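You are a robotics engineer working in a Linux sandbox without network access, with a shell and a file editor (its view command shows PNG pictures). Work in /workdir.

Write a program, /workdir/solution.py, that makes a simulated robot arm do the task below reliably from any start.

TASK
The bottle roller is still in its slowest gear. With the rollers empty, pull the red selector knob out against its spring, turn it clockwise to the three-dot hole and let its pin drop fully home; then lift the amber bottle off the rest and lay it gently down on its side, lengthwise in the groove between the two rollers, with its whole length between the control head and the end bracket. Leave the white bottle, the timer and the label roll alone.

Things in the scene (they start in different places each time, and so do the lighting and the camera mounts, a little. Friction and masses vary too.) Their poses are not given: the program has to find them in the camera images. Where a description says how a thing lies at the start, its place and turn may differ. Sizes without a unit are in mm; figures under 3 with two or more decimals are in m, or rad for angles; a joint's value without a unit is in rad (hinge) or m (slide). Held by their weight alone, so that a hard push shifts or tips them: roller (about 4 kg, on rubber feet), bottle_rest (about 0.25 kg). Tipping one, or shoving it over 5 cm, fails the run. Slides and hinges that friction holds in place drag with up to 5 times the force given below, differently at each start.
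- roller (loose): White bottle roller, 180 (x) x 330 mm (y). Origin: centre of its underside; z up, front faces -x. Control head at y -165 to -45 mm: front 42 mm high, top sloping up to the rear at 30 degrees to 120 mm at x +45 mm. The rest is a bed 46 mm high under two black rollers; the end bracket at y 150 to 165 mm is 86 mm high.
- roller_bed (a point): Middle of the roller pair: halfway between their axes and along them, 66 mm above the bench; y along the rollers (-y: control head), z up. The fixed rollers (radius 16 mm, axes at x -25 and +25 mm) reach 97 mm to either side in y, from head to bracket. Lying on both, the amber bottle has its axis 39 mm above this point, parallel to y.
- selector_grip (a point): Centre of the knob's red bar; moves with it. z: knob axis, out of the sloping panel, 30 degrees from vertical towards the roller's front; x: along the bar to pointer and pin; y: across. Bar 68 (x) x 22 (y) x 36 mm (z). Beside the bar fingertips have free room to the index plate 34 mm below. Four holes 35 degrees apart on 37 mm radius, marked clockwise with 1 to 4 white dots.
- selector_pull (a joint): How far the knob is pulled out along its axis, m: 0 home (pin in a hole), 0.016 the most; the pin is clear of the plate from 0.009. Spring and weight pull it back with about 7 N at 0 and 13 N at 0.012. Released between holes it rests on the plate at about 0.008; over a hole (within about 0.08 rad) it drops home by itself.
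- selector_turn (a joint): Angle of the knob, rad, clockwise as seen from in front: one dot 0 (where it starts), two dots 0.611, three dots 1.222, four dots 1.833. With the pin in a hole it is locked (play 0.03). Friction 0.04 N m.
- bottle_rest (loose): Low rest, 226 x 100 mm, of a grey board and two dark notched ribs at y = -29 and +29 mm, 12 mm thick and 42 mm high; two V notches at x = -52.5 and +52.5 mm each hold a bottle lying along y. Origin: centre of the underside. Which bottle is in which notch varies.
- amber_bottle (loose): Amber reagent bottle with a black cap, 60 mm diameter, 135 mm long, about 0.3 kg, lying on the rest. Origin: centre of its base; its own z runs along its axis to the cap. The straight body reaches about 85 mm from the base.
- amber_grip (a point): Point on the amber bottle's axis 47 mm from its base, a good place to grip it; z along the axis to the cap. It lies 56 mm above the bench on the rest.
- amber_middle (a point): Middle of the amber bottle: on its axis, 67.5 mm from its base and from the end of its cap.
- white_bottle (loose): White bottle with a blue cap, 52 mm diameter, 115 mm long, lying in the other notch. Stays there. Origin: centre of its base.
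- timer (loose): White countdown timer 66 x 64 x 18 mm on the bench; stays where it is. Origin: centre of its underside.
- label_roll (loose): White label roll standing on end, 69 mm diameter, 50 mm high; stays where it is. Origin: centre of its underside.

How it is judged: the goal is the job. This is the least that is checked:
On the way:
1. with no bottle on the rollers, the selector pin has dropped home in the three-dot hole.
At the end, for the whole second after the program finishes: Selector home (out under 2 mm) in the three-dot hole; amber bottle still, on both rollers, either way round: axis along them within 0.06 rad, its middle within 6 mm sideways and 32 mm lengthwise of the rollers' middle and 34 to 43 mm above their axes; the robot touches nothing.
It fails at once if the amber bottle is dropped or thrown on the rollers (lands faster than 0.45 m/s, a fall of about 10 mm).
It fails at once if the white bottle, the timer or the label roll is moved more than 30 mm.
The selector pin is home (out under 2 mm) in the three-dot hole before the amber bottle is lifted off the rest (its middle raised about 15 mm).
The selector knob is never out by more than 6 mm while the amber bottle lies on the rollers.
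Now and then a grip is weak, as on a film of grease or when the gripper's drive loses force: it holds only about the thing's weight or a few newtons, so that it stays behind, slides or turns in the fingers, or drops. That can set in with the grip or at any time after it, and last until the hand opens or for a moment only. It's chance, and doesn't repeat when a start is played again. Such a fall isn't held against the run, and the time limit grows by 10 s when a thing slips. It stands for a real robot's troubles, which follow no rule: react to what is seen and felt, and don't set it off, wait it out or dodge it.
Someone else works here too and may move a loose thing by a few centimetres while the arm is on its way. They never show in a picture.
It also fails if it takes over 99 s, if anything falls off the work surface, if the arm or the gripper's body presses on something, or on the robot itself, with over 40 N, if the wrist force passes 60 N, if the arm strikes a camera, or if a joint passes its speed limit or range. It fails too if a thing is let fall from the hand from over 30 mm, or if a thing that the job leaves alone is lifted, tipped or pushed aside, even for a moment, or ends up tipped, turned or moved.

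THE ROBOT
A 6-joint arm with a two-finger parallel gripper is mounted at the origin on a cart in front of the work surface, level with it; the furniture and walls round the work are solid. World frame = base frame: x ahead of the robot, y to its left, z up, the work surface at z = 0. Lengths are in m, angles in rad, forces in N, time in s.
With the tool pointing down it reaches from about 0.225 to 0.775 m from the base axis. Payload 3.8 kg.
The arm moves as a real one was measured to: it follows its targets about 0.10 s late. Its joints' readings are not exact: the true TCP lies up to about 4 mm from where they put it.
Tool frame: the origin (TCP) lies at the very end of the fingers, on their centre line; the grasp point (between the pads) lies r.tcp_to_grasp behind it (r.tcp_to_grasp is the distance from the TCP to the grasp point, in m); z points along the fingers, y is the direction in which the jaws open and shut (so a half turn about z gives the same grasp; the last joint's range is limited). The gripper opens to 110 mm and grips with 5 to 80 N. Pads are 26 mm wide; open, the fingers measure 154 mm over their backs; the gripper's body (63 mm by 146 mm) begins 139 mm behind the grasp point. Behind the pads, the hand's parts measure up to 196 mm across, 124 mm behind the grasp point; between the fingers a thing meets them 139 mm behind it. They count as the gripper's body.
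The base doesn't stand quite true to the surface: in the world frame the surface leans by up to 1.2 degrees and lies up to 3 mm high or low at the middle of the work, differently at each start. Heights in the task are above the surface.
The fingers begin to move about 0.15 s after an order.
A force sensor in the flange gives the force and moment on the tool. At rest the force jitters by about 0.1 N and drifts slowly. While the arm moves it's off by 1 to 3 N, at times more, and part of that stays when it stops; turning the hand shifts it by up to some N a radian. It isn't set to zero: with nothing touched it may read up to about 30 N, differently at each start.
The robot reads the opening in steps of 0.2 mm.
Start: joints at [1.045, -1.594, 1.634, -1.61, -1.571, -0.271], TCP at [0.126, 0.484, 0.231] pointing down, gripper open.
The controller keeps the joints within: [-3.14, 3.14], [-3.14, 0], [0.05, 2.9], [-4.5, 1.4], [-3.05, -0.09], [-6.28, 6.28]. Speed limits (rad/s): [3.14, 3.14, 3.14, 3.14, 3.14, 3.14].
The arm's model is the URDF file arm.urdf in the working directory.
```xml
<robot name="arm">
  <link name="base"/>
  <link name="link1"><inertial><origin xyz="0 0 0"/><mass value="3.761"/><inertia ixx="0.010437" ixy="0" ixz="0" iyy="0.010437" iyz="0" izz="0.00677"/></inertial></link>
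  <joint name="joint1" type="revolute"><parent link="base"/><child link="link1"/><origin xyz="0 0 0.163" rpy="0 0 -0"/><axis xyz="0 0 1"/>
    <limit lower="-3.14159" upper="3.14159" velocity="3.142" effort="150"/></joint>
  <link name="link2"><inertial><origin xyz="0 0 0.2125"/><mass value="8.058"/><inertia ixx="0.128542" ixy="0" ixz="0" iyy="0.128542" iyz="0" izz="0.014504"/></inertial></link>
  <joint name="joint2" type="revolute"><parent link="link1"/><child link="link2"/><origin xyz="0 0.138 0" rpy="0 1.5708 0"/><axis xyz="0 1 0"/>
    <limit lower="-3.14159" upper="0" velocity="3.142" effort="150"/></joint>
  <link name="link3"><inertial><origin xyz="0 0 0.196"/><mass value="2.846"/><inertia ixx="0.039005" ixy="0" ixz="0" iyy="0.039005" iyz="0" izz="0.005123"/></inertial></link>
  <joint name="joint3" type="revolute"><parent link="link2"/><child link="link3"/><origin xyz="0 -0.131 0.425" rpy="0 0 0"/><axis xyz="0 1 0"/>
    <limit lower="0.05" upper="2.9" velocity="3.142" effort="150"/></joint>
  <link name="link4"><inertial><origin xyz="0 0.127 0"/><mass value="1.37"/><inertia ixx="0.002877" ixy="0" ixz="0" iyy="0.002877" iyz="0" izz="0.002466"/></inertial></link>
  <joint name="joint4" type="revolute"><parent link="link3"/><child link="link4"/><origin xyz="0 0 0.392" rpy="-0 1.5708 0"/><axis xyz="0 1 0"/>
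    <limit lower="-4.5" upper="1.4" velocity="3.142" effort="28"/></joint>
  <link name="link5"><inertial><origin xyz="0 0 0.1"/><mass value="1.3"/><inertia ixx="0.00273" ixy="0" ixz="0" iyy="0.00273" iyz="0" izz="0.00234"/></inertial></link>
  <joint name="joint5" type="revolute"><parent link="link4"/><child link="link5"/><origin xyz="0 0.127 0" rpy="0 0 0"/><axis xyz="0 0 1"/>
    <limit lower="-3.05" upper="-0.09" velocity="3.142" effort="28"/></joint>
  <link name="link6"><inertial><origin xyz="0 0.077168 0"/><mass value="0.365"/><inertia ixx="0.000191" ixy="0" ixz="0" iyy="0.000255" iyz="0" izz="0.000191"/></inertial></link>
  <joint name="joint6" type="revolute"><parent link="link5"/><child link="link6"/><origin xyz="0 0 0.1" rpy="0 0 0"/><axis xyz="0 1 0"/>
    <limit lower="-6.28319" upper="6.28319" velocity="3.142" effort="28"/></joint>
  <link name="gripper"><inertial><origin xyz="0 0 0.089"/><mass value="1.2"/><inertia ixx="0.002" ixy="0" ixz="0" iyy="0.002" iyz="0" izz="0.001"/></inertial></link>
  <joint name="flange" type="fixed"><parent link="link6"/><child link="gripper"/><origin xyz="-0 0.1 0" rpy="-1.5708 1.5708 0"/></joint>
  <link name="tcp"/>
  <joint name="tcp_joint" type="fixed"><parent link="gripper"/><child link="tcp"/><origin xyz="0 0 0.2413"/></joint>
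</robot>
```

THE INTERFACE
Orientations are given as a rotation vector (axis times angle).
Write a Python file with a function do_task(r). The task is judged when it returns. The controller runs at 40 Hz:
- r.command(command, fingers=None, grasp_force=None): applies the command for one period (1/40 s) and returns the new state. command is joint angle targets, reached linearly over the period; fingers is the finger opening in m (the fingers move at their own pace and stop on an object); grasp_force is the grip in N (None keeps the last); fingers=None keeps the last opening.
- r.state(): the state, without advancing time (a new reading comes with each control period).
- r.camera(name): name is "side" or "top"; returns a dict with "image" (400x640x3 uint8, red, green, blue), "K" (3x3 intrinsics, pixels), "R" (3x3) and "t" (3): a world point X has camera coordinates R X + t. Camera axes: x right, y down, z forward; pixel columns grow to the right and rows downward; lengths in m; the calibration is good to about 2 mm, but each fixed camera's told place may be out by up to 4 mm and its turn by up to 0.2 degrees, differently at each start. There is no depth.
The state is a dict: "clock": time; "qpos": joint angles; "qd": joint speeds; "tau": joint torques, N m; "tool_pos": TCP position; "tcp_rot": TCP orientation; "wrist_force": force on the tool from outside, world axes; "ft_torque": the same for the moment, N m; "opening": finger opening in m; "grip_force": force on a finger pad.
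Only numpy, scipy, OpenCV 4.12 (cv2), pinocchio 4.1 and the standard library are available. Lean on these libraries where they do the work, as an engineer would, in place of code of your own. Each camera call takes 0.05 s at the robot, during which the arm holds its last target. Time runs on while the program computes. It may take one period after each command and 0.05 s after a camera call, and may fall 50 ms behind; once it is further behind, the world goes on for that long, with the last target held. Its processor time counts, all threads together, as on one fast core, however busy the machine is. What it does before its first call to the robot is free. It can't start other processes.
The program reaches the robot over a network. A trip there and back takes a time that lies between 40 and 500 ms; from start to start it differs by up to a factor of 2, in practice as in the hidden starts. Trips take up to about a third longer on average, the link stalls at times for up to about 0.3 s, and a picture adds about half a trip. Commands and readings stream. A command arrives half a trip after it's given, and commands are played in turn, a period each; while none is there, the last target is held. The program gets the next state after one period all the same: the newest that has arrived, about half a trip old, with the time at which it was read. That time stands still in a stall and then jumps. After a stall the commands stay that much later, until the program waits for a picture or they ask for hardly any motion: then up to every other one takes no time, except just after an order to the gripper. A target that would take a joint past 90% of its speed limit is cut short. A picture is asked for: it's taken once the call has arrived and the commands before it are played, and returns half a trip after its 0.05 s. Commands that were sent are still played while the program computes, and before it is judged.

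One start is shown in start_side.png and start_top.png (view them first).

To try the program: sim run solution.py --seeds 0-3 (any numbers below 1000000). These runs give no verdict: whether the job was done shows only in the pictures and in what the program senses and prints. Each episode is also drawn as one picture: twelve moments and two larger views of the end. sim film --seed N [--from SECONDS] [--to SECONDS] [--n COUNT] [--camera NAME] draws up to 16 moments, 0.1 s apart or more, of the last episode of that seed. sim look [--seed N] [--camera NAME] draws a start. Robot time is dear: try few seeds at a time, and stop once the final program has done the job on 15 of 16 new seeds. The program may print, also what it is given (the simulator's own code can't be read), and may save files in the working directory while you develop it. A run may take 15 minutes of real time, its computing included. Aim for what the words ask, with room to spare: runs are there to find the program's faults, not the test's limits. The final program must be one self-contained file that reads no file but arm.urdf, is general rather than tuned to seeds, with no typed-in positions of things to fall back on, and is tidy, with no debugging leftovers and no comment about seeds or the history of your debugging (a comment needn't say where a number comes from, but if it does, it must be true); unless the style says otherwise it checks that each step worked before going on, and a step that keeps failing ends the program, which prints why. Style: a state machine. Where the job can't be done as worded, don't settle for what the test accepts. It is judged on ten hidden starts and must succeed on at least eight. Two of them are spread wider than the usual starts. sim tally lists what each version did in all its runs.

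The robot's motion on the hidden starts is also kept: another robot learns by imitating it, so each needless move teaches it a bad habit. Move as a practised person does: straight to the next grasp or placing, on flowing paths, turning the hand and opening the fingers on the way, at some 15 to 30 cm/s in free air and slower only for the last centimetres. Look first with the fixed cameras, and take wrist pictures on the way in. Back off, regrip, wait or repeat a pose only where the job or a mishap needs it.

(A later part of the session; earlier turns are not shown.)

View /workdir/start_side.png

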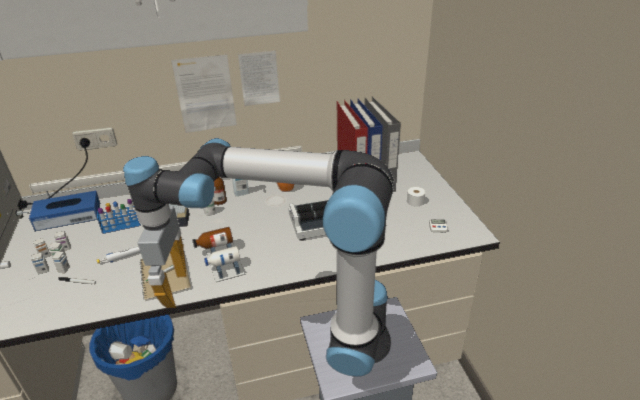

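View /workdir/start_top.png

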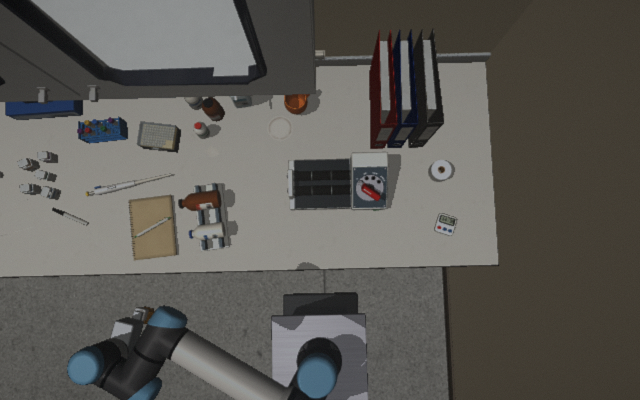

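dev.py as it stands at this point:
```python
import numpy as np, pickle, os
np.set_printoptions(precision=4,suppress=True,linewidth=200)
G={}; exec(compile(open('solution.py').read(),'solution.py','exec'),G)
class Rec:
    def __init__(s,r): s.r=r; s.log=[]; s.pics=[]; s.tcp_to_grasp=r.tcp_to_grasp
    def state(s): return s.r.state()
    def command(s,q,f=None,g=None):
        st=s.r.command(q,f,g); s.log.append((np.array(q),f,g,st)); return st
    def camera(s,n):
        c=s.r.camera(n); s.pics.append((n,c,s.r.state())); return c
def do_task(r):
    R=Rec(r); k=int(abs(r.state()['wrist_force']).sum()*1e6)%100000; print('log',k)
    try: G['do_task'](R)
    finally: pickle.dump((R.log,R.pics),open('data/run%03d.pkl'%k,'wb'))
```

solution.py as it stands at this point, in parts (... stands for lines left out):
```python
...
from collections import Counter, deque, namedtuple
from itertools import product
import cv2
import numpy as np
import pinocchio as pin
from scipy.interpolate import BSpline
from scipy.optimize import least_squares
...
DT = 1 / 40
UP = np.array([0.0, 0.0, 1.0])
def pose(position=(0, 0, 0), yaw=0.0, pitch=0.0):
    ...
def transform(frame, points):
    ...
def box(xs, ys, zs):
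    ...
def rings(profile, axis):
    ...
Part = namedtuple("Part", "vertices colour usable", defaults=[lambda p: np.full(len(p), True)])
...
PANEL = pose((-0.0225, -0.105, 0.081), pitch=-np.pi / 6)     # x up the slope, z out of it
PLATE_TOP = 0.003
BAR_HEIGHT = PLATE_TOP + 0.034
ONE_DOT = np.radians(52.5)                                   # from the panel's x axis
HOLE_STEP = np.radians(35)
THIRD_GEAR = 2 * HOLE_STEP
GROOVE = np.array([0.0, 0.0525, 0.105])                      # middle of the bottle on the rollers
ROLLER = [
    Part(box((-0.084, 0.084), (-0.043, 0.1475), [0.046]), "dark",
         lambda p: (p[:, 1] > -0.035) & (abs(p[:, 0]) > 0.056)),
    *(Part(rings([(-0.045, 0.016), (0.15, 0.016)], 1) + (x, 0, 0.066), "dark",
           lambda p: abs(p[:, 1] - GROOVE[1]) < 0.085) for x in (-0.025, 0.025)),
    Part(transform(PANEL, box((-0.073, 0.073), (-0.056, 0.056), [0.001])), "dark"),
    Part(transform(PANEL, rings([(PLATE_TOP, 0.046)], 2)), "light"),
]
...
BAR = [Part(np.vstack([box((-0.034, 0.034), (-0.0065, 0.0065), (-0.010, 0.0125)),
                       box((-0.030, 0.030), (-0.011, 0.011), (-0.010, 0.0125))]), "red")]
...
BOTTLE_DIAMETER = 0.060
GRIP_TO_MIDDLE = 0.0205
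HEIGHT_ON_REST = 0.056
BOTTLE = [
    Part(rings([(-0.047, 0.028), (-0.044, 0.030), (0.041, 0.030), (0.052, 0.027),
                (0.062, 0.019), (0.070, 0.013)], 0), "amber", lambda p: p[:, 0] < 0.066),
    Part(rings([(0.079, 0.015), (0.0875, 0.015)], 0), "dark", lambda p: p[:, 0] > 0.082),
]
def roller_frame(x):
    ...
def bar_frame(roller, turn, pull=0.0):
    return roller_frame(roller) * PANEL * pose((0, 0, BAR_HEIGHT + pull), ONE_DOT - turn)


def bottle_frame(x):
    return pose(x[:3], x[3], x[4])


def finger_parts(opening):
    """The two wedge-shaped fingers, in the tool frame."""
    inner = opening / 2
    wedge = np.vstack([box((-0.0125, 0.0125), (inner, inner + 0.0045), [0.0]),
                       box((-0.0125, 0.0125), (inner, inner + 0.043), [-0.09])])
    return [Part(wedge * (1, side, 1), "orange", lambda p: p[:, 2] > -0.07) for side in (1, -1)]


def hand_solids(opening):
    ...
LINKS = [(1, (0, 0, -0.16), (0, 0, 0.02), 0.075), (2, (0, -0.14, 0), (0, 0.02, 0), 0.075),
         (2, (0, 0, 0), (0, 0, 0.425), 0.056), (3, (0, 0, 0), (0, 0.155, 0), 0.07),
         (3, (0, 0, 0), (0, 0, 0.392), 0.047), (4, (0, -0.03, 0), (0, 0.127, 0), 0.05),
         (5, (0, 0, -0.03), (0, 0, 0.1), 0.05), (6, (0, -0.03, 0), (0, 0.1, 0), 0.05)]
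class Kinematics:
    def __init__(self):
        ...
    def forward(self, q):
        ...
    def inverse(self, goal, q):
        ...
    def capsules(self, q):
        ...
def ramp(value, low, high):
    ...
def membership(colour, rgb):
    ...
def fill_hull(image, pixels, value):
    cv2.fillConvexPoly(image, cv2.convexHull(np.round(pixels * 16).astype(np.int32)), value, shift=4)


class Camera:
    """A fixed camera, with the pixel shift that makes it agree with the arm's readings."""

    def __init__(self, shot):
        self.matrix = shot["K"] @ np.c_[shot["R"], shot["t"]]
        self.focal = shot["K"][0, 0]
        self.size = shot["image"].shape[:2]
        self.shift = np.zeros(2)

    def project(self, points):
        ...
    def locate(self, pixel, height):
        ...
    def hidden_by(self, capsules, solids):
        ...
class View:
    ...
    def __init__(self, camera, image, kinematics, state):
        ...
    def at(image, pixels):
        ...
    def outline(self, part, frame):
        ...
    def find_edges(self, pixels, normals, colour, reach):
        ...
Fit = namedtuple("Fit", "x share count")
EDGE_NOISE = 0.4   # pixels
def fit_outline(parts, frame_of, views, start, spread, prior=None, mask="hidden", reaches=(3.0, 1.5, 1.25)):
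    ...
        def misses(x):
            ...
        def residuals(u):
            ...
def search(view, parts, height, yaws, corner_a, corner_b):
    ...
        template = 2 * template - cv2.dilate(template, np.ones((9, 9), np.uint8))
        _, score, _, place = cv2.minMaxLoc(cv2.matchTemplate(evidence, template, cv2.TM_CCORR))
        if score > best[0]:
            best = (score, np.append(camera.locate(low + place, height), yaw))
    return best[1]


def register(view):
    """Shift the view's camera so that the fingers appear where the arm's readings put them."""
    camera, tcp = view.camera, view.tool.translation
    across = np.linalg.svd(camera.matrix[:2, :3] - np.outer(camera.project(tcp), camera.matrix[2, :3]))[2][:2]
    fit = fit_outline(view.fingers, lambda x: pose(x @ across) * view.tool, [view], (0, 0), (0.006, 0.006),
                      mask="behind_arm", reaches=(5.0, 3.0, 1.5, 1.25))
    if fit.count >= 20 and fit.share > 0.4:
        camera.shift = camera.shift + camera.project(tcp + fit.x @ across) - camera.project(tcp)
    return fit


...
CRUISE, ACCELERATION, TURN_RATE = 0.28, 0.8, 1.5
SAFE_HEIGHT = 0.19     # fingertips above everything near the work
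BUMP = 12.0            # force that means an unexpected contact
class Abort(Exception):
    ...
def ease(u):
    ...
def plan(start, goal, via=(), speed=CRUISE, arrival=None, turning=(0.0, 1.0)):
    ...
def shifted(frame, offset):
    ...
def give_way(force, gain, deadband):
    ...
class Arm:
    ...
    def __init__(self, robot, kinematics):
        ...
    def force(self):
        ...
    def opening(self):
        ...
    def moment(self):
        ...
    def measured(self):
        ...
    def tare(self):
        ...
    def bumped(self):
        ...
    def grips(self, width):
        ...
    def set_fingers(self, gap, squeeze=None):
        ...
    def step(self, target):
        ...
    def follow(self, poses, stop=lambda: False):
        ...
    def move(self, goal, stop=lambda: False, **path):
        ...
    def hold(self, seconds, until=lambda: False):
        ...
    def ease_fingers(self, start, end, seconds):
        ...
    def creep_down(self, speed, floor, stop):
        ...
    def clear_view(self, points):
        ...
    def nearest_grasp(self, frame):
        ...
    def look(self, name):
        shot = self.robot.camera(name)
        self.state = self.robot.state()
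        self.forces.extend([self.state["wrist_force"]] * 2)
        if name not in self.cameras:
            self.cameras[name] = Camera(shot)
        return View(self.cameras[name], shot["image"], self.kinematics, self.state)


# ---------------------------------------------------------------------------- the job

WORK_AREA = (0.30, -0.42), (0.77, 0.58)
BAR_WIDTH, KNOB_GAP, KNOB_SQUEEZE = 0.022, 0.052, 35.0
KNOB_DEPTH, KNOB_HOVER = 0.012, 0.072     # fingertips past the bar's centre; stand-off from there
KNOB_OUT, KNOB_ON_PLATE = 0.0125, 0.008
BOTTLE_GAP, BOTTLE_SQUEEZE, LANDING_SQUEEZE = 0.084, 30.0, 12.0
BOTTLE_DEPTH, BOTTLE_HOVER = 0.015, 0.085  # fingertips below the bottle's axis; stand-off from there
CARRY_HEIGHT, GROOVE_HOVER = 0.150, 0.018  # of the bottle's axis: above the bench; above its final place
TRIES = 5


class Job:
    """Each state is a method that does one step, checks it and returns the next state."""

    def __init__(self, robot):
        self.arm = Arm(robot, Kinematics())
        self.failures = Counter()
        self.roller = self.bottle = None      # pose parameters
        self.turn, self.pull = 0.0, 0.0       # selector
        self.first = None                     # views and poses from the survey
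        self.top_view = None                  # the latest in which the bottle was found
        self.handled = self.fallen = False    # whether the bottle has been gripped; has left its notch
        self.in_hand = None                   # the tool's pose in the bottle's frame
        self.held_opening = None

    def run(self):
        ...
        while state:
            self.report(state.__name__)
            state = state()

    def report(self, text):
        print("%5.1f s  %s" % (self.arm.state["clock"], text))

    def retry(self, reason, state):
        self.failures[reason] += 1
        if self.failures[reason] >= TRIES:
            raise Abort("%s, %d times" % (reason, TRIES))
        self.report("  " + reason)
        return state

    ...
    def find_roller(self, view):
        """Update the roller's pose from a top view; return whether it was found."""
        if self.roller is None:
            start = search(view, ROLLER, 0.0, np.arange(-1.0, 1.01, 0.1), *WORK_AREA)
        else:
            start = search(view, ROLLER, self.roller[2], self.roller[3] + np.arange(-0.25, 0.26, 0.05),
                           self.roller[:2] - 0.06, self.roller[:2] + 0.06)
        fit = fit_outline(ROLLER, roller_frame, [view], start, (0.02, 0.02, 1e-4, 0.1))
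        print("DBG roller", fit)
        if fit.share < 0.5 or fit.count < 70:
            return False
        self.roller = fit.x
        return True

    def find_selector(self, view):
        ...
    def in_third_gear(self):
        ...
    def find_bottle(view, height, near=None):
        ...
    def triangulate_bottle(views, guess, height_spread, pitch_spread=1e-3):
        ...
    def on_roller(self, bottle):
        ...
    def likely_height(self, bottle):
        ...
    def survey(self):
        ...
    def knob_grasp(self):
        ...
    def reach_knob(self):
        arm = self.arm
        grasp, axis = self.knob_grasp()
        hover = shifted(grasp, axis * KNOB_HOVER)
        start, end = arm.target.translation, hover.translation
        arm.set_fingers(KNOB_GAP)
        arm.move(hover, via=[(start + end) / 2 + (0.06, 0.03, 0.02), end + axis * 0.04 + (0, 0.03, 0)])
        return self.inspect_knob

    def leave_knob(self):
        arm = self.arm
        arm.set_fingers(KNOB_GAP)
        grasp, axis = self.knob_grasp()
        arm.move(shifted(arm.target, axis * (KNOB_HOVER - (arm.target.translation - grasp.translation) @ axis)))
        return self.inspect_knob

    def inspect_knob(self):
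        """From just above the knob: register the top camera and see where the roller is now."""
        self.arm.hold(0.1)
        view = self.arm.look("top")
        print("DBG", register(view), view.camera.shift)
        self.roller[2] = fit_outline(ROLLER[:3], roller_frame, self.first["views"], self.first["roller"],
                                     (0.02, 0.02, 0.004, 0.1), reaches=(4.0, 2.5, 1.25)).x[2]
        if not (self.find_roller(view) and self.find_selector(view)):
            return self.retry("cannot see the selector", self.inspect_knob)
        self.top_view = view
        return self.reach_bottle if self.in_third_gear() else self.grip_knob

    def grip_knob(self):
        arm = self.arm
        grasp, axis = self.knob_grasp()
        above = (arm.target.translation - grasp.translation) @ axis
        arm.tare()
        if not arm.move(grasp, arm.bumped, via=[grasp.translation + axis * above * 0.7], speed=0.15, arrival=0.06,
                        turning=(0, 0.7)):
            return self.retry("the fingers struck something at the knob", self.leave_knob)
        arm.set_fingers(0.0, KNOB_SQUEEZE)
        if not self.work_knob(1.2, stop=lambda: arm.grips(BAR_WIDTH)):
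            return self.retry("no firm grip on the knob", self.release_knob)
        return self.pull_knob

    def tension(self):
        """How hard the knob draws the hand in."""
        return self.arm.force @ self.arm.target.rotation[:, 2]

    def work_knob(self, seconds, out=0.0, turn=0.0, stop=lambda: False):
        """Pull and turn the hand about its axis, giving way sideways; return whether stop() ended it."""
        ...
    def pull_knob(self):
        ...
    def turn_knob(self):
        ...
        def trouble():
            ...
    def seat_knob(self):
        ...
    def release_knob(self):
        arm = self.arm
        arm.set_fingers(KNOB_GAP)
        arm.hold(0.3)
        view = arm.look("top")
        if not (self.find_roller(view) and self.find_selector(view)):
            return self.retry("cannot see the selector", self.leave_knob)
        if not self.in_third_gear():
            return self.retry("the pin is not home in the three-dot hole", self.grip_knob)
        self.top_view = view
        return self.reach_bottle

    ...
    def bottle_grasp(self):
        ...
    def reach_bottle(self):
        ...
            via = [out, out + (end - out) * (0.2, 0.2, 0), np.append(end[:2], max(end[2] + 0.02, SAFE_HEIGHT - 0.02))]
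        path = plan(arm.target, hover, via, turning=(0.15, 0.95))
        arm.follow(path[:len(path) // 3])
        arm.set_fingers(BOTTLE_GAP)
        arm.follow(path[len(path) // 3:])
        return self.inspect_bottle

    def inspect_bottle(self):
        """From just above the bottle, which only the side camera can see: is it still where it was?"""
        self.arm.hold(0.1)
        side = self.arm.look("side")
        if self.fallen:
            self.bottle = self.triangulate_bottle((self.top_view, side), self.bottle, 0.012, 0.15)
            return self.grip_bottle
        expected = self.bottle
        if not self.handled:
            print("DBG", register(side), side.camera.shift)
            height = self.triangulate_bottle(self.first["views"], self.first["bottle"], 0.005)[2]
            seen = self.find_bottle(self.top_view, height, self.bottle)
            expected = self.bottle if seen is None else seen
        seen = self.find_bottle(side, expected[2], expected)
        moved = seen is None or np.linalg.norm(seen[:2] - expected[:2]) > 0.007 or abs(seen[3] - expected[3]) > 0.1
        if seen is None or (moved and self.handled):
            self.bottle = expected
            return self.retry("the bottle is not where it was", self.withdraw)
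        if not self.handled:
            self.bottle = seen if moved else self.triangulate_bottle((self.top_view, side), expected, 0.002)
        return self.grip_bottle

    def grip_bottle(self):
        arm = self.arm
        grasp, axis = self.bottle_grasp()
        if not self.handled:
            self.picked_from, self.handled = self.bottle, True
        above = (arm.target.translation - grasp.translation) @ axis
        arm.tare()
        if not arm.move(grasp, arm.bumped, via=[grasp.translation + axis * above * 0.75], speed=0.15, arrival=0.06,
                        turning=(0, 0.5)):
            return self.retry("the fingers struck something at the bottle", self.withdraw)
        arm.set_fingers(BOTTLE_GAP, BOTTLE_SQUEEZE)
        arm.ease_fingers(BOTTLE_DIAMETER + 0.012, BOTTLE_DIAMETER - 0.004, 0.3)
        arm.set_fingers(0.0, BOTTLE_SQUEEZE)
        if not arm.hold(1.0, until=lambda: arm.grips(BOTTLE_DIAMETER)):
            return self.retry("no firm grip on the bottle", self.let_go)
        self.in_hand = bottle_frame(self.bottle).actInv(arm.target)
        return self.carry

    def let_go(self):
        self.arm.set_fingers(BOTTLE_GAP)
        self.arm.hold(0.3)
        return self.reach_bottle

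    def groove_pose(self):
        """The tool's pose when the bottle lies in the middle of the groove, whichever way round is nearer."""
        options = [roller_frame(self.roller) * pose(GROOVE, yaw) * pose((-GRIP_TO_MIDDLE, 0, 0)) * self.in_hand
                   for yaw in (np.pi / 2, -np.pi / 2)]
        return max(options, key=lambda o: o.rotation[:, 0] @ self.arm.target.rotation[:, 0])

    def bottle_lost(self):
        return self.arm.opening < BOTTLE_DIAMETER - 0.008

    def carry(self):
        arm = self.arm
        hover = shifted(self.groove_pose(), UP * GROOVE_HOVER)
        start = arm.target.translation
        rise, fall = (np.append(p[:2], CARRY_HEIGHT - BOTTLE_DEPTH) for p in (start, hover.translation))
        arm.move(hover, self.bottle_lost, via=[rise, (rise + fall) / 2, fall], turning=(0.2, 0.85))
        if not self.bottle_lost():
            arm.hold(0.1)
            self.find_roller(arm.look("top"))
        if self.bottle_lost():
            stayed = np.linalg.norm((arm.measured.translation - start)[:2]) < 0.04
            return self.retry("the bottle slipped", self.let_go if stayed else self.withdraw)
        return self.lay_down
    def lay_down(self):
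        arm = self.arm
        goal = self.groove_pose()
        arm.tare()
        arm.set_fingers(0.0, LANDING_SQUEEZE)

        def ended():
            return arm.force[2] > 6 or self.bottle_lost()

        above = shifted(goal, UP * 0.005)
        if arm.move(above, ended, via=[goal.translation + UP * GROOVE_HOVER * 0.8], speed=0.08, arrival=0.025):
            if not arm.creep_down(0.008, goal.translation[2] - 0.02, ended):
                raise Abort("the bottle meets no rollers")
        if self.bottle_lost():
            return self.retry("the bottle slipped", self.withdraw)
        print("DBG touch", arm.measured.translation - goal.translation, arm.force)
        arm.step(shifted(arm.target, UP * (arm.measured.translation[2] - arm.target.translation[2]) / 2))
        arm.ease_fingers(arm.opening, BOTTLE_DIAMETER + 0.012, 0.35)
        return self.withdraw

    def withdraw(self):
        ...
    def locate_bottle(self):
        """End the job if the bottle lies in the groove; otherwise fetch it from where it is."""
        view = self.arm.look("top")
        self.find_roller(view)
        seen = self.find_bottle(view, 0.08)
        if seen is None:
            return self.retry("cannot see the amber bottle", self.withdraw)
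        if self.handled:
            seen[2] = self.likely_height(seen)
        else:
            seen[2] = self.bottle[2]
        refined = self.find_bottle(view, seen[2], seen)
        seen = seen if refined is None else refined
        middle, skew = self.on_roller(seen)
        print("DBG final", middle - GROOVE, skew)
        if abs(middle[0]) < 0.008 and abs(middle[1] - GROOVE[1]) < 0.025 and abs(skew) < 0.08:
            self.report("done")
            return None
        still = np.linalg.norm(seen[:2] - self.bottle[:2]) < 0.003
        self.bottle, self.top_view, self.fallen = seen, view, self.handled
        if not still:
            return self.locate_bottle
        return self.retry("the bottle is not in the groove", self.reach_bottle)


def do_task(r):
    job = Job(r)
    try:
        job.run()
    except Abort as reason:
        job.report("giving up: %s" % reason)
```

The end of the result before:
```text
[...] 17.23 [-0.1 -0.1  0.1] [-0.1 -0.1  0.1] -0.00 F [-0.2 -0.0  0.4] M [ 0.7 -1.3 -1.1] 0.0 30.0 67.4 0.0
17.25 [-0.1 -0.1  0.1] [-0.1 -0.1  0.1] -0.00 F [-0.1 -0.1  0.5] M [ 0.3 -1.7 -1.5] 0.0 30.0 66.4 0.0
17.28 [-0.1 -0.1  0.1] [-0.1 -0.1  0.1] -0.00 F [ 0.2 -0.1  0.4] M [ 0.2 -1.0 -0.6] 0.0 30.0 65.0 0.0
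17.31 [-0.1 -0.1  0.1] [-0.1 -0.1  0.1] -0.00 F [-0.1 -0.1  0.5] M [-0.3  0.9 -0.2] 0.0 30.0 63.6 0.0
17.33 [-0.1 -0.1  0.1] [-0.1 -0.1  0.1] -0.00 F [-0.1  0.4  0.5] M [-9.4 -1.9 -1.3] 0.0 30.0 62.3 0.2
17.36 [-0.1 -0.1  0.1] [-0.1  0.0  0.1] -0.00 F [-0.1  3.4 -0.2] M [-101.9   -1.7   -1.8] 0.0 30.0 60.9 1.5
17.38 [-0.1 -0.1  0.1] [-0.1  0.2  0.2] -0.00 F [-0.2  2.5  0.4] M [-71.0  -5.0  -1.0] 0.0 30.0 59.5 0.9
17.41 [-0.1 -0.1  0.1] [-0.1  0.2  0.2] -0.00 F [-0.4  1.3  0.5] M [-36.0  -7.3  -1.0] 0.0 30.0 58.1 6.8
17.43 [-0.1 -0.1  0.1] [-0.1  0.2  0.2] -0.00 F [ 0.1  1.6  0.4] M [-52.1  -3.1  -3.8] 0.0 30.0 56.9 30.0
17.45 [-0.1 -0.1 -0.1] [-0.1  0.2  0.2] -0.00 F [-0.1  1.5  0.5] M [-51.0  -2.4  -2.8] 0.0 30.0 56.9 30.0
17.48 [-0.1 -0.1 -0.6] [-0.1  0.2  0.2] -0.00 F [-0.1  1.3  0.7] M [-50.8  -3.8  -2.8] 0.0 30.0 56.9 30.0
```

```bash
cd /workdir; cat > t4.py <<'E'
import pickle,sys,numpy as np,cv2
from solution import *
np.set_printoptions(precision=2,suppress=True,linewidth=200)
K=Kinematics()
for k in sys.argv[1:]:
    L,P=pickle.load(open('data/run%03d.pkl'%int(k),'rb'))
    op=np.array([l[3]['opening'] for l in L]); gf=np.array([l[3]['grip_force'] for l in L]); M=np.array([l[3]['ft_torque'] for l in L]); t=np.array([l[3]['clock'] for l in L])
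    i=np.argmax((gf>10)&(op<.03)); T=K.forward(L[i][3]['qpos']); ax=-T.rotation[:,2]; up=np.array([0,0,1.])-ax*ax[2]; up/=np.linalg.norm(up)
    y=T.rotation[:,1]; F=np.cross(M[i+1]-M[i-8],T.rotation[:,2])/.23
    s='%s knob jaw force along up-slope %.1f'%(k,(F@y)*np.sign(y@up))
    j=np.argmax((gf>20)&(op>.05)&(op<.06)); T=K.forward(L[j][3]['qpos']); y=T.rotation[:,1]*np.sign(T.rotation[0,1])
    f=np.cross(M[j-14:j+1]-M[j-16],T.rotation[:,2])@y/.23; c=np.argmax(abs(f)>.5)
    print(s,' bottle contact at %.1f (prev %.1f), force x %.1f'%(op[j-14+c]*1e3,op[j-15+c]*1e3,f[c]))
    if k=='77462':
        for tt in(4.4,5.0,5.1,5.2): print(tt,L[np.argmin(abs(t-tt))][3]['tool_pos']*1e3,np.linalg.norm(L[np.argmin(abs(t-tt))][3]['tool_pos']-[.568,-.1035,0])*1e3)
    # registration with the fingers in each top picture
    for n,c,st in P:
        v=View(Camera(c),c['image'],K,st); f=register(v)
        if f.count>=20: print('   ',n,round(st['clock'],1),v.camera.shift,round(f.share,2),f.count)
E
python3 t4.py 0 85857 23752 77462
```

```text
0 knob jaw force along up-slope -4.3  bottle contact at 67.0 (prev 74.9), force x -1.4
    side 0.5 [-0.24  0.12] 0.91 86
    top 4.2 [0.22 1.53] 0.86 43
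    top 13.8 [0.3  1.56] 0.98 46
    top 14.9 [0.3  1.54] 0.98 51
    side 17.5 [-0.02 -0.05] 0.9 71
85857 knob jaw force along up-slope -5.3  bottle contact at 66.2 (prev 67.8), force x -0.5
    side 0.5 [-1.12  1.02] 0.94 94
    top 4.2 [ 0.41 -0.87] 0.96 48
    top 9.3 [ 0.52 -0.54] 0.94 46
    side 12.4 [-0.5   1.12] 0.84 61
    side 16.1 [-0.4   0.98] 0.84 63
23752 knob jaw force along up-slope -5.6  bottle contact at 63.4 (prev 64.8), force x -2.9
    side 0.6 [ 0.81 -1.08] 0.98 94
    top 4.2 [-1.11  0.66] 0.91 50
    top 9.6 [-0.88  1.01] 0.9 47
    side 12.2 [ 1.02 -1.23] 0.99 74
77462 knob jaw force along up-slope 33.3  bottle contact at 60.9 (prev 62.3), force x -4.4
4.4 [ 484.81 -195.6   164.99] 206.46428211372177
5.0 [ 488.   -196.41  156.68] 198.95236637692366
5.1 [ 491.95 -197.26  147.49] 190.59361360252146
5.2 [ 497.91 -198.33  134.57] 178.9245837421012
    side 0.6 [-2.88 -1.44] 0.81 77
    top 4.4 [ 0.04 -1.22] 0.98 49
    top 8.1 [ 0.36 -0.9 ] 0.96 51
    top 12.6 [ 0.38 -0.83] 0.83 40
    side 15.6 [-2.28 -1.71] 0.99 81
```

```bash
cd /workdir; python3 - <<'E'
def sub(f,*pairs):
    s=open(f).read()
    for a,b in pairs:
        assert s.count(a)==1,(f,a,s.count(a))
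        s=s.replace(a,b)
    open(f,'w').write(s)
sub('p1.py',
('''def register(view):
    """Shift the view's camera so that the fingers appear where the arm's readings put them."""
    camera, tcp = view.camera, view.tool.translation
''','''def register(view):
    """Shift the view's camera so that the fingers appear where the arm's readings put them."""
    camera, tcp = view.camera, view.tool.translation
    fingers = view.tool * pose((0, 0, -FINGER_SETBACK[camera.name]))
'''),
("pose(x @ across) * view.tool","pose(x @ across) * fingers"),
('''    def __init__(self, shot):
''','''    def __init__(self, name, shot):
        self.name = name
'''),
('''def finger_parts(opening):''','''# How far behind the TCP the fingers' outline seems to end in each camera, calibrated against contacts.
FINGER_SETBACK = {"top": 0.006, "side": 0.001}


def finger_parts(opening):'''))
sub('p2.py',("Camera(shot)","Camera(name, shot)"))
s=open('p3.py').read()
def between(s,a,b,new):
    i=s.index(a);j=s.index(b,i); return s[:i]+new+s[j:]
s=between(s,"    def grip_knob(self):","    def tension(self):",'''    def approach_knob(self):
        arm = self.arm
        grasp, axis = self.knob_grasp()
        above = (arm.target.translation - grasp.translation) @ axis
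        arm.tare()
        if not arm.move(grasp, arm.bumped, via=[grasp.translation + axis * above * 0.7], speed=0.15, arrival=0.06,
                        turning=(0, 0.7)):
            return self.retry("the fingers struck something at the knob", self.leave_knob)
        return self.grip_knob

    def grip_knob(self):
        """Close on the bar, unless the roller was moved while the hand came down."""
        arm = self.arm
        if not self.find_roller(arm.look("top")):
            return self.retry("cannot see the roller", self.leave_knob)
        if np.linalg.norm(self.knob_grasp()[0].translation - arm.target.translation) > 0.002:
            return self.retry("the roller has moved", self.approach_knob)
        arm.tare()
        arm.set_fingers(0.0, KNOB_SQUEEZE)
        if not self.work_knob(1.5, stop=lambda: arm.grips(BAR_WIDTH)):
            return self.retry("no firm grip on the knob", self.release_knob)
        return self.pull_knob

''')
s=between(s,"    def inspect_bottle(self):","    def groove_pose(self):",'''    def inspect_bottle(self):
        """From just above the bottle, where only the side camera sees it: settle its height and its place."""
        self.arm.hold(0.1)
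        side = self.arm.look("side")
        if self.fallen:
            self.bottle = self.triangulate_bottle((self.top_view, side), self.bottle, 0.012, 0.15)
        elif not self.handled:
            print("DBG", register(side), side.camera.shift)
            height = self.triangulate_bottle(self.first["views"], self.first["bottle"], 0.005)[2]
            seen = self.find_bottle(self.top_view, height, self.bottle)
            self.bottle = self.bottle if seen is None else seen
        seen = self.find_bottle(side, self.bottle[2], self.bottle)
        if seen is not None and not differ(seen, self.bottle):
            if not self.handled:
                self.bottle = self.triangulate_bottle((self.top_view, side), self.bottle, 0.002)
        elif seen is not None and not self.handled:
            self.report("  the bottle has moved")
            self.bottle = seen
        elif not self.looked_again:
            return self.retry("the bottle is not seen where it was", self.withdraw)
        self.side_pose, self.looked_again = seen, False
        return self.approach_bottle

    def approach_bottle(self):
        arm = self.arm
        grasp, axis = self.bottle_grasp()
        above = (arm.target.translation - grasp.translation) @ axis
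        arm.tare()
        if not arm.move(grasp, arm.bumped, via=[grasp.translation + axis * max(above * 0.75, 0.015)], speed=0.15,
                        arrival=0.06, turning=(0, 0.5)):
            return self.retry("the fingers struck something at the bottle", self.withdraw)
        return self.grip_bottle

    def grip_bottle(self):
        """Close gently on the bottle, unless it was moved while the hand came down."""
        arm = self.arm
        if self.side_pose is not None:
            seen = self.find_bottle(arm.look("side"), self.side_pose[2], self.side_pose)
            if seen is not None and differ(seen, self.side_pose):
                self.bottle, self.side_pose = self.bottle + seen - self.side_pose, seen
                return self.retry("the bottle has moved", self.approach_bottle)
        if not self.handled:
            self.picked_from, self.handled = self.bottle, True
        arm.set_fingers(BOTTLE_GAP, BOTTLE_SQUEEZE)
        arm.ease_fingers(BOTTLE_DIAMETER + 0.008, BOTTLE_DIAMETER - 0.004, 0.25)
        arm.set_fingers(0.0, BOTTLE_SQUEEZE)
        if not arm.hold(1.2, until=lambda: arm.grips(BOTTLE_DIAMETER)):
            return self.retry("no firm grip on the bottle", self.let_go)
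        self.in_hand = bottle_frame(self.bottle).actInv(arm.target)
        return self.carry

    def let_go(self):
        """Open the hand for a new grip: on the spot if the bottle is still between the fingers."""
        between_fingers = not self.bottle_lost()
        self.arm.set_fingers(BOTTLE_GAP)
        self.arm.hold(0.3)
        if between_fingers:
            self.arm.hold(0.7, until=lambda: self.arm.opening > BOTTLE_GAP - 0.005)
            return self.grip_bottle
        return self.withdraw if self.fallen else self.reach_bottle

''')
s=between(s,"        still = np.linalg","\n\ndef do_task",'''        rolling = differ(seen, self.bottle)
        self.bottle, self.top_view, self.fallen, self.looked_again = seen, view, self.handled, True
        if rolling:
            return self.retry("the bottle has shifted", self.locate_bottle, limit=30)
        return self.retry("the bottle is not in the groove", self.reach_bottle)
''')
open('p3.py','w').write(s)
sub('p3.py',
("BAR_WIDTH, KNOB_GAP, KNOB_SQUEEZE = 0.022, 0.052, 35.0","BAR_WIDTH, KNOB_SQUEEZE = 0.022, 35.0\nKNOB_GAP, KNOB_RELEASE_GAP = 0.100, 0.055  # wide on the way in, in case the roller is moved"),
("0.084, 30.0, 12.0","0.087, 30.0, 12.0"),("= 0.015, 0.085 ","= 0.014, 0.078 "),("0.150, 0.018","0.150, 0.016"),("arrival=0.025","arrival=0.035"),
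("TRIES = 5\n",'''TRIES = 5


def differ(a, b):
    """Whether two bottle poses are further apart than two sightings of a still bottle would be."""
    return np.linalg.norm(a[:2] - b[:2]) > 0.006 or abs(np.sin(a[3] - b[3])) > 0.08
'''),
('''    def retry(self, reason, state):''','''    def retry(self, reason, state, limit=TRIES):'''),(">= TRIES:",">= limit:"),("% (reason, TRIES))","% (reason, limit))"),
("        self.held_opening = None\n","        self.side_pose = None                 # the bottle as the side camera last saw it\n        self.picked_from = None               # its pose on the rest\n        self.looked_again = False             # whether the hand has just stood aside for the top camera\n"),
("self.in_third_gear() else self.grip_knob","self.in_third_gear() else self.approach_knob"),
('three-dot hole", self.grip_knob)','three-dot hole", self.approach_knob)'),
('''        arm.set_fingers(KNOB_GAP)
        arm.hold(0.3)''','''        arm.set_fingers(KNOB_RELEASE_GAP)
        arm.hold(0.3)'''),
)
E
cat p1.py p2.py p3.py > solution.py
cat > t5.py <<'E'
import pickle,numpy as np
from solution import *
K=Kinematics(); d=pickle.load(open('data/cap00.pkl','rb')); c=d['side'][0]
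for y in(.42,.36,.3,.25,.2,.16,.12):
  row=[]
  for x in(.38,.44,.5,.56,.62,.68):
    fr=pose((x,y,.056),1.4); T=fr*pose((0,0,.064))*pin.SE3(np.diag([-1.,1,-1]),np.zeros(3))
    q=K.inverse(T,np.array([.27,-1.15,1.38,-1.8,-1.57,-1.3]))
    if q is None: row.append('  - '); continue
    v=View(Camera('side',c),c['image'],K,dict(qpos=q,opening=.087))
    P=np.vstack([v.outline(p,fr)[0] for p in BOTTLE]); row.append('%.2f'%(1-v.at(v.hidden,v.camera.project(transform(fr,P))).mean()))
  print(y,*row)
E
python3 t5.py; sim run dev.py --seeds 5-8 | grep -v "DBG roller"
```

```text
0.42 0.87 0.88 0.88 0.88 0.88 0.88
0.36 0.88 0.88 0.87 0.87 0.88 0.88
0.3 0.88 0.88 0.87 0.87 0.88 0.87
0.25 0.88 0.89 0.88 0.88 0.88 0.88
0.2 0.89 0.88 0.88 0.84 0.72 0.68
0.16 0.53 0.52 0.52 0.51 0.51 0.52
0.12 0.34 0.38 0.38 0.41 0.43 0.42
seed 5: ran (21.87 s, 0.33 s of it while the program computed)
  peaks (forces smoothed over 0.04 s; joint_speed as a share of its limit): {'wrist_N': 13.04, 'joint_speed': 0.32}
  printed:
    log 31942
      0.0 s  survey
    DBG Fit(x=array([ 0.0009, -0.003 ]), share=0.9183673469387755, count=90) [-0.8359 -0.8019]
    DBG bottle Fit(x=array([ 0.4375,  0.2599,  0.056 ,  1.1528, -0.    ]), share=0.8585858585858586, count=85)
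      0.5 s  reach_knob
      3.6 s  inspect_knob
    DBG Fit(x=array([-0.001 , -0.0012]), share=0.8888888888888888, count=40) [ 0.3238 -0.3727]
    DBG bar Fit(x=array([-0.0079,  0.    ]), share=0.9761904761904762, count=41)
      4.0 s  approach_knob
      5.0 s  grip_knob
      5.8 s  pull_knob
      6.5 s  turn_knob
      8.4 s  seat_knob
      9.1 s  release_knob
    DBG bar Fit(x=array([ 1.2211, -0.0011]), share=0.7647058823529411, count=26)
      9.7 s  reach_bottle
    DBG bottle Fit(x=array([ 0.4363,  0.261 ,  0.056 ,  1.1524, -0.    ]), share=0.8585858585858586, count=85)
     12.0 s  inspect_bottle
    DBG Fit(x=array([-0.0016, -0.0006]), share=0.8780487804878049, count=72) [-0.4354 -1.1245]
    DBG stereo Fit(x=array([ 0.4361,  0.2605,  0.0567,  1.1462, -0.    ]), share=0.8163265306122449, count=160)
    DBG bottle Fit(x=array([ 0.4362,  0.2609,  0.0567,  1.1512, -0.    ]), share=0.8686868686868687, count=86)
    DBG bottle Fit(x=array([0.4353, 0.2599, 0.0567, 1.1378, 0.    ]), share=0.8470588235294118, count=72)
    DBG stereo Fit(x=array([ 0.4361,  0.2606,  0.0565,  1.1467, -0.    ]), share=0.842391304347826, count=155)
     12.4 s  approach_bottle
     13.3 s  grip_bottle
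    DBG bottle Fit(x=array([0.4354, 0.2601, 0.0567, 1.1322, 0.    ]), share=0.847457627118644, count=50)
     14.2 s  carry
     16.5 s  lay_down
    DBG touch [ 0.0004 -0.0001 -0.0043] [1.6356 0.4133 6.0103]
     18.9 s  withdraw
     20.1 s  locate_bottle
    DBG bottle Fit(x=array([ 0.6142, -0.0133,  0.08  ,  1.4958,  0.    ]), share=0.5612244897959183, count=55)
    DBG bottle Fit(x=array([ 0.6094, -0.013 ,  0.105 ,  1.4956,  0.    ]), share=0.6666666666666666, count=66)
    DBG final [ 0.003  -0.0018  0.    ] -0.010057819069193077
     20.4 s  done
seed 6: ran (22.39 s, 0.17 s of it while the program computed)
  peaks (forces smoothed over 0.04 s; joint_speed as a share of its limit): {'wrist_N': 14.86, 'joint_speed': 0.31}
  printed:
    log 66279
      0.0 s  survey
    DBG Fit(x=array([-0.0002, -0.0059]), share=0.9565217391304348, count=88) [-0.9096 -1.929 ]
    DBG bottle Fit(x=array([ 0.6219,  0.2667,  0.056 ,  1.37  , -0.    ]), share=0.696969696969697, count=69)
      0.5 s  reach_knob
      3.8 s  inspect_knob
    DBG Fit(x=array([-0.0026, -0.0041]), share=0.9607843137254902, count=49) [ 0.9243 -1.2269]
    DBG bar Fit(x=array([ 0.0054, -0.0009]), share=0.9454545454545454, count=52)
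      4.4 s  approach_knob
      5.2 s  grip_knob
      6.1 s  pull_knob
      6.8 s  turn_knob
      8.7 s  seat_knob
      9.4 s  release_knob
    DBG bar Fit(x=array([1.197 , 0.0005]), share=0.8823529411764706, count=30)
     10.0 s  reach_bottle
    DBG bottle Fit(x=array([ 0.6177,  0.2697,  0.056 ,  1.3713, -0.    ]), share=0.6836734693877551, count=67)
     12.5 s  inspect_bottle
    DBG Fit(x=array([-0.0032, -0.0001]), share=0.7313432835820896, count=49) [-0.035  -1.8516]
    DBG stereo Fit(x=array([ 0.6173,  0.2689,  0.0567,  1.363 , -0.    ]), share=0.7783783783783784, count=144)
    DBG bottle Fit(x=array([ 0.6177,  0.2696,  0.0567,  1.3711, -0.    ]), share=0.673469387755102, count=66)
    DBG bottle Fit(x=array([ 0.6172,  0.2684,  0.0567,  1.3544, -0.    ]), share=0.8289473684210527, count=63)
    DBG stereo Fit(x=array([ 0.6174,  0.2688,  0.0568,  1.363 , -0.    ]), share=0.7701149425287356, count=134)
     12.9 s  approach_bottle
     13.9 s  grip_bottle
    DBG bottle Fit(x=array([ 0.6172,  0.2684,  0.0567,  1.354 , -0.    ]), share=0.9344262295081968, count=57)
     14.8 s  carry
     17.3 s  lay_down
    DBG touch [ 0.0004 -0.0001 -0.0008] [ 1.7431 -0.6538  6.6461]
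     19.2 s  withdraw
     20.5 s  locate_bottle
    DBG bottle Fit(x=array([ 0.5919, -0.0678,  0.08  ,  1.5187, -0.    ]), share=0.6428571428571429, count=63)
    DBG bottle Fit(x=array([ 0.5879, -0.0669,  0.1055,  1.5058,  0.    ]), share=0.6568627450980392, count=67)
    DBG final [ 0.0003 -0.001  -0.    ] 0.022928504127396852
     20.9 s  done
seed 7: ran (21.64 s, 0.28 s of it while the program computed)
  peaks (forces smoothed over 0.04 s; joint_speed as a share of its limit): {'wrist_N': 17.98, 'joint_speed': 0.34}
  printed:
    log 44450
      0.0 s  survey
    DBG Fit(x=array([ 0.0032, -0.0031]), share=0.9019607843137255, count=92) [-1.6161 -0.5442]
    DBG bottle Fit(x=array([0.5589, 0.2646, 0.056 , 1.2261, 0.    ]), share=0.8431372549019608, count=86)
      0.5 s  reach_knob
      3.6 s  inspect_knob
    DBG Fit(x=array([ 0.0001, -0.0051]), share=0.9387755102040817, count=46) [ 0.0997 -1.6182]
    DBG bar Fit(x=array([-0.0185, -0.0002]), share=0.9555555555555556, count=43)
      4.1 s  approach_knob
      5.0 s  grip_knob
      5.9 s  pull_knob
      6.6 s  turn_knob
      8.5 s  seat_knob
      9.2 s  release_knob
    DBG bar Fit(x=array([1.2031, 0.0025]), share=0.8717948717948718, count=34)
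      9.8 s  reach_bottle
    DBG bottle Fit(x=array([ 0.5534,  0.2649,  0.056 ,  1.2247, -0.    ]), share=0.8613861386138614, count=87)
     11.9 s  inspect_bottle
    DBG Fit(x=array([-0.0028, -0.0001]), share=0.8987341772151899, count=71) [-0.8312 -0.6054]
    DBG stereo Fit(x=array([ 0.5528,  0.2639,  0.0602,  1.2192, -0.    ]), share=0.8497409326424871, count=164)
    DBG bottle Fit(x=array([ 0.5528,  0.264 ,  0.0602,  1.2242, -0.    ]), share=0.8712871287128713, count=88)
    DBG bottle Fit(x=array([0.5526, 0.2636, 0.0602, 1.2003, 0.    ]), share=0.8375, count=67)
    DBG stereo Fit(x=array([ 0.5527,  0.2639,  0.0603,  1.2186, -0.    ]), share=0.8516483516483516, count=155)
     12.5 s  approach_bottle
     13.5 s  grip_bottle
    DBG bottle Fit(x=array([0.5529, 0.2635, 0.0602, 1.2097, 0.    ]), share=0.9166666666666666, count=55)
     14.4 s  carry
     16.4 s  lay_down
    DBG touch [ 0.0002 -0.     -0.0028] [-0.9497  0.2811  6.4003]
     18.6 s  withdraw
     19.9 s  locate_bottle
    DBG bottle Fit(x=array([ 0.5989, -0.0006,  0.08  ,  1.4688,  0.    ]), share=0.5588235294117647, count=57)
    DBG bottle Fit(x=array([ 0.595 , -0.0012,  0.1079,  1.4762,  0.    ]), share=0.6372549019607843, count=65)
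    DBG final [ 0.0009 -0.0009 -0.    ] -0.013294974410079569
     20.2 s  done
seed 8: ran (23.95 s, 0.36 s of it while the program computed)
  peaks (forces smoothed over 0.04 s; joint_speed as a share of its limit): {'wrist_N': 17.85, 'joint_speed': 0.31}; upsets: ['roller was moved 16 mm at 5.0 s']
  printed:
    log 74589
      0.0 s  survey
    DBG Fit(x=array([-0.0058, -0.0002]), share=0.88, count=88) [ 1.969  -1.1659]
    DBG bottle Fit(x=array([ 0.5705,  0.332 ,  0.056 ,  1.55  , -0.    ]), share=0.86, count=86)
      0.6 s  reach_knob
      3.8 s  inspect_knob
    DBG Fit(x=array([-0.0013, -0.0014]), share=0.4230769230769231, count=22) [ 0.4854 -0.3664]
    DBG bar Fit(x=array([-0.0142,  0.001 ]), share=0.9622641509433962, count=51)
      4.3 s  approach_knob
      5.3 s  grip_knob
      5.6 s    the roller has moved
      5.6 s  approach_knob
      6.0 s  grip_knob
      7.0 s  pull_knob
      7.7 s  turn_knob
      9.6 s  seat_knob
     10.3 s  release_knob
    DBG bar Fit(x=array([1.1721, 0.0008]), share=0.8571428571428571, count=30)
     10.9 s  reach_bottle
    DBG bottle Fit(x=array([ 0.5693,  0.3336,  0.056 ,  1.5492, -0.    ]), share=0.85, count=85)
     13.4 s  inspect_bottle
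    DBG Fit(x=array([-0.0003, -0.0005]), share=0.8214285714285714, count=46) [ 2.0454 -1.3216]
    DBG stereo Fit(x=array([ 0.5699,  0.3339,  0.0511,  1.5493, -0.0001]), share=0.859375, count=165)
    DBG bottle Fit(x=array([ 0.57  ,  0.3347,  0.0511,  1.5486, -0.    ]), share=0.84, count=84)
    DBG bottle Fit(x=array([ 0.5694,  0.3331,  0.0511,  1.5455, -0.    ]), share=0.8641975308641975, count=70)
    DBG stereo Fit(x=array([ 0.57  ,  0.3339,  0.051 ,  1.5493, -0.    ]), share=0.8674033149171271, count=157)
     13.9 s  approach_bottle
     14.9 s  grip_bottle
    DBG bottle Fit(x=array([ 0.5696,  0.333 ,  0.0511,  1.5441, -0.    ]), share=0.9577464788732394, count=68)
     16.0 s  carry
     18.3 s  lay_down
    DBG touch [ 0.0005 -0.     -0.005 ] [ 0.5502 -1.0211  6.725 ]
     20.9 s  withdraw
     22.1 s  locate_bottle
    DBG bottle Fit(x=array([ 0.5845,  0.0241,  0.08  ,  1.6881, -0.    ]), share=0.5656565656565656, count=56)
    DBG bottle Fit(x=array([0.5795, 0.0239, 0.1049, 1.7076, 0.    ]), share=0.6831683168316832, count=69)
    DBG final [ 0.0029 -0.0009  0.    ] -0.016876452102368433
     22.4 s  done
seed 5 drawn, picture: /workdir/pics/film_19_5.png
seed 6 drawn, picture: /workdir/pics/film_19_6.png
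seed 7 drawn, picture: /workdir/pics/film_19_7.png
seed 8 drawn, picture: /workdir/pics/film_19_8.png
4 run
```

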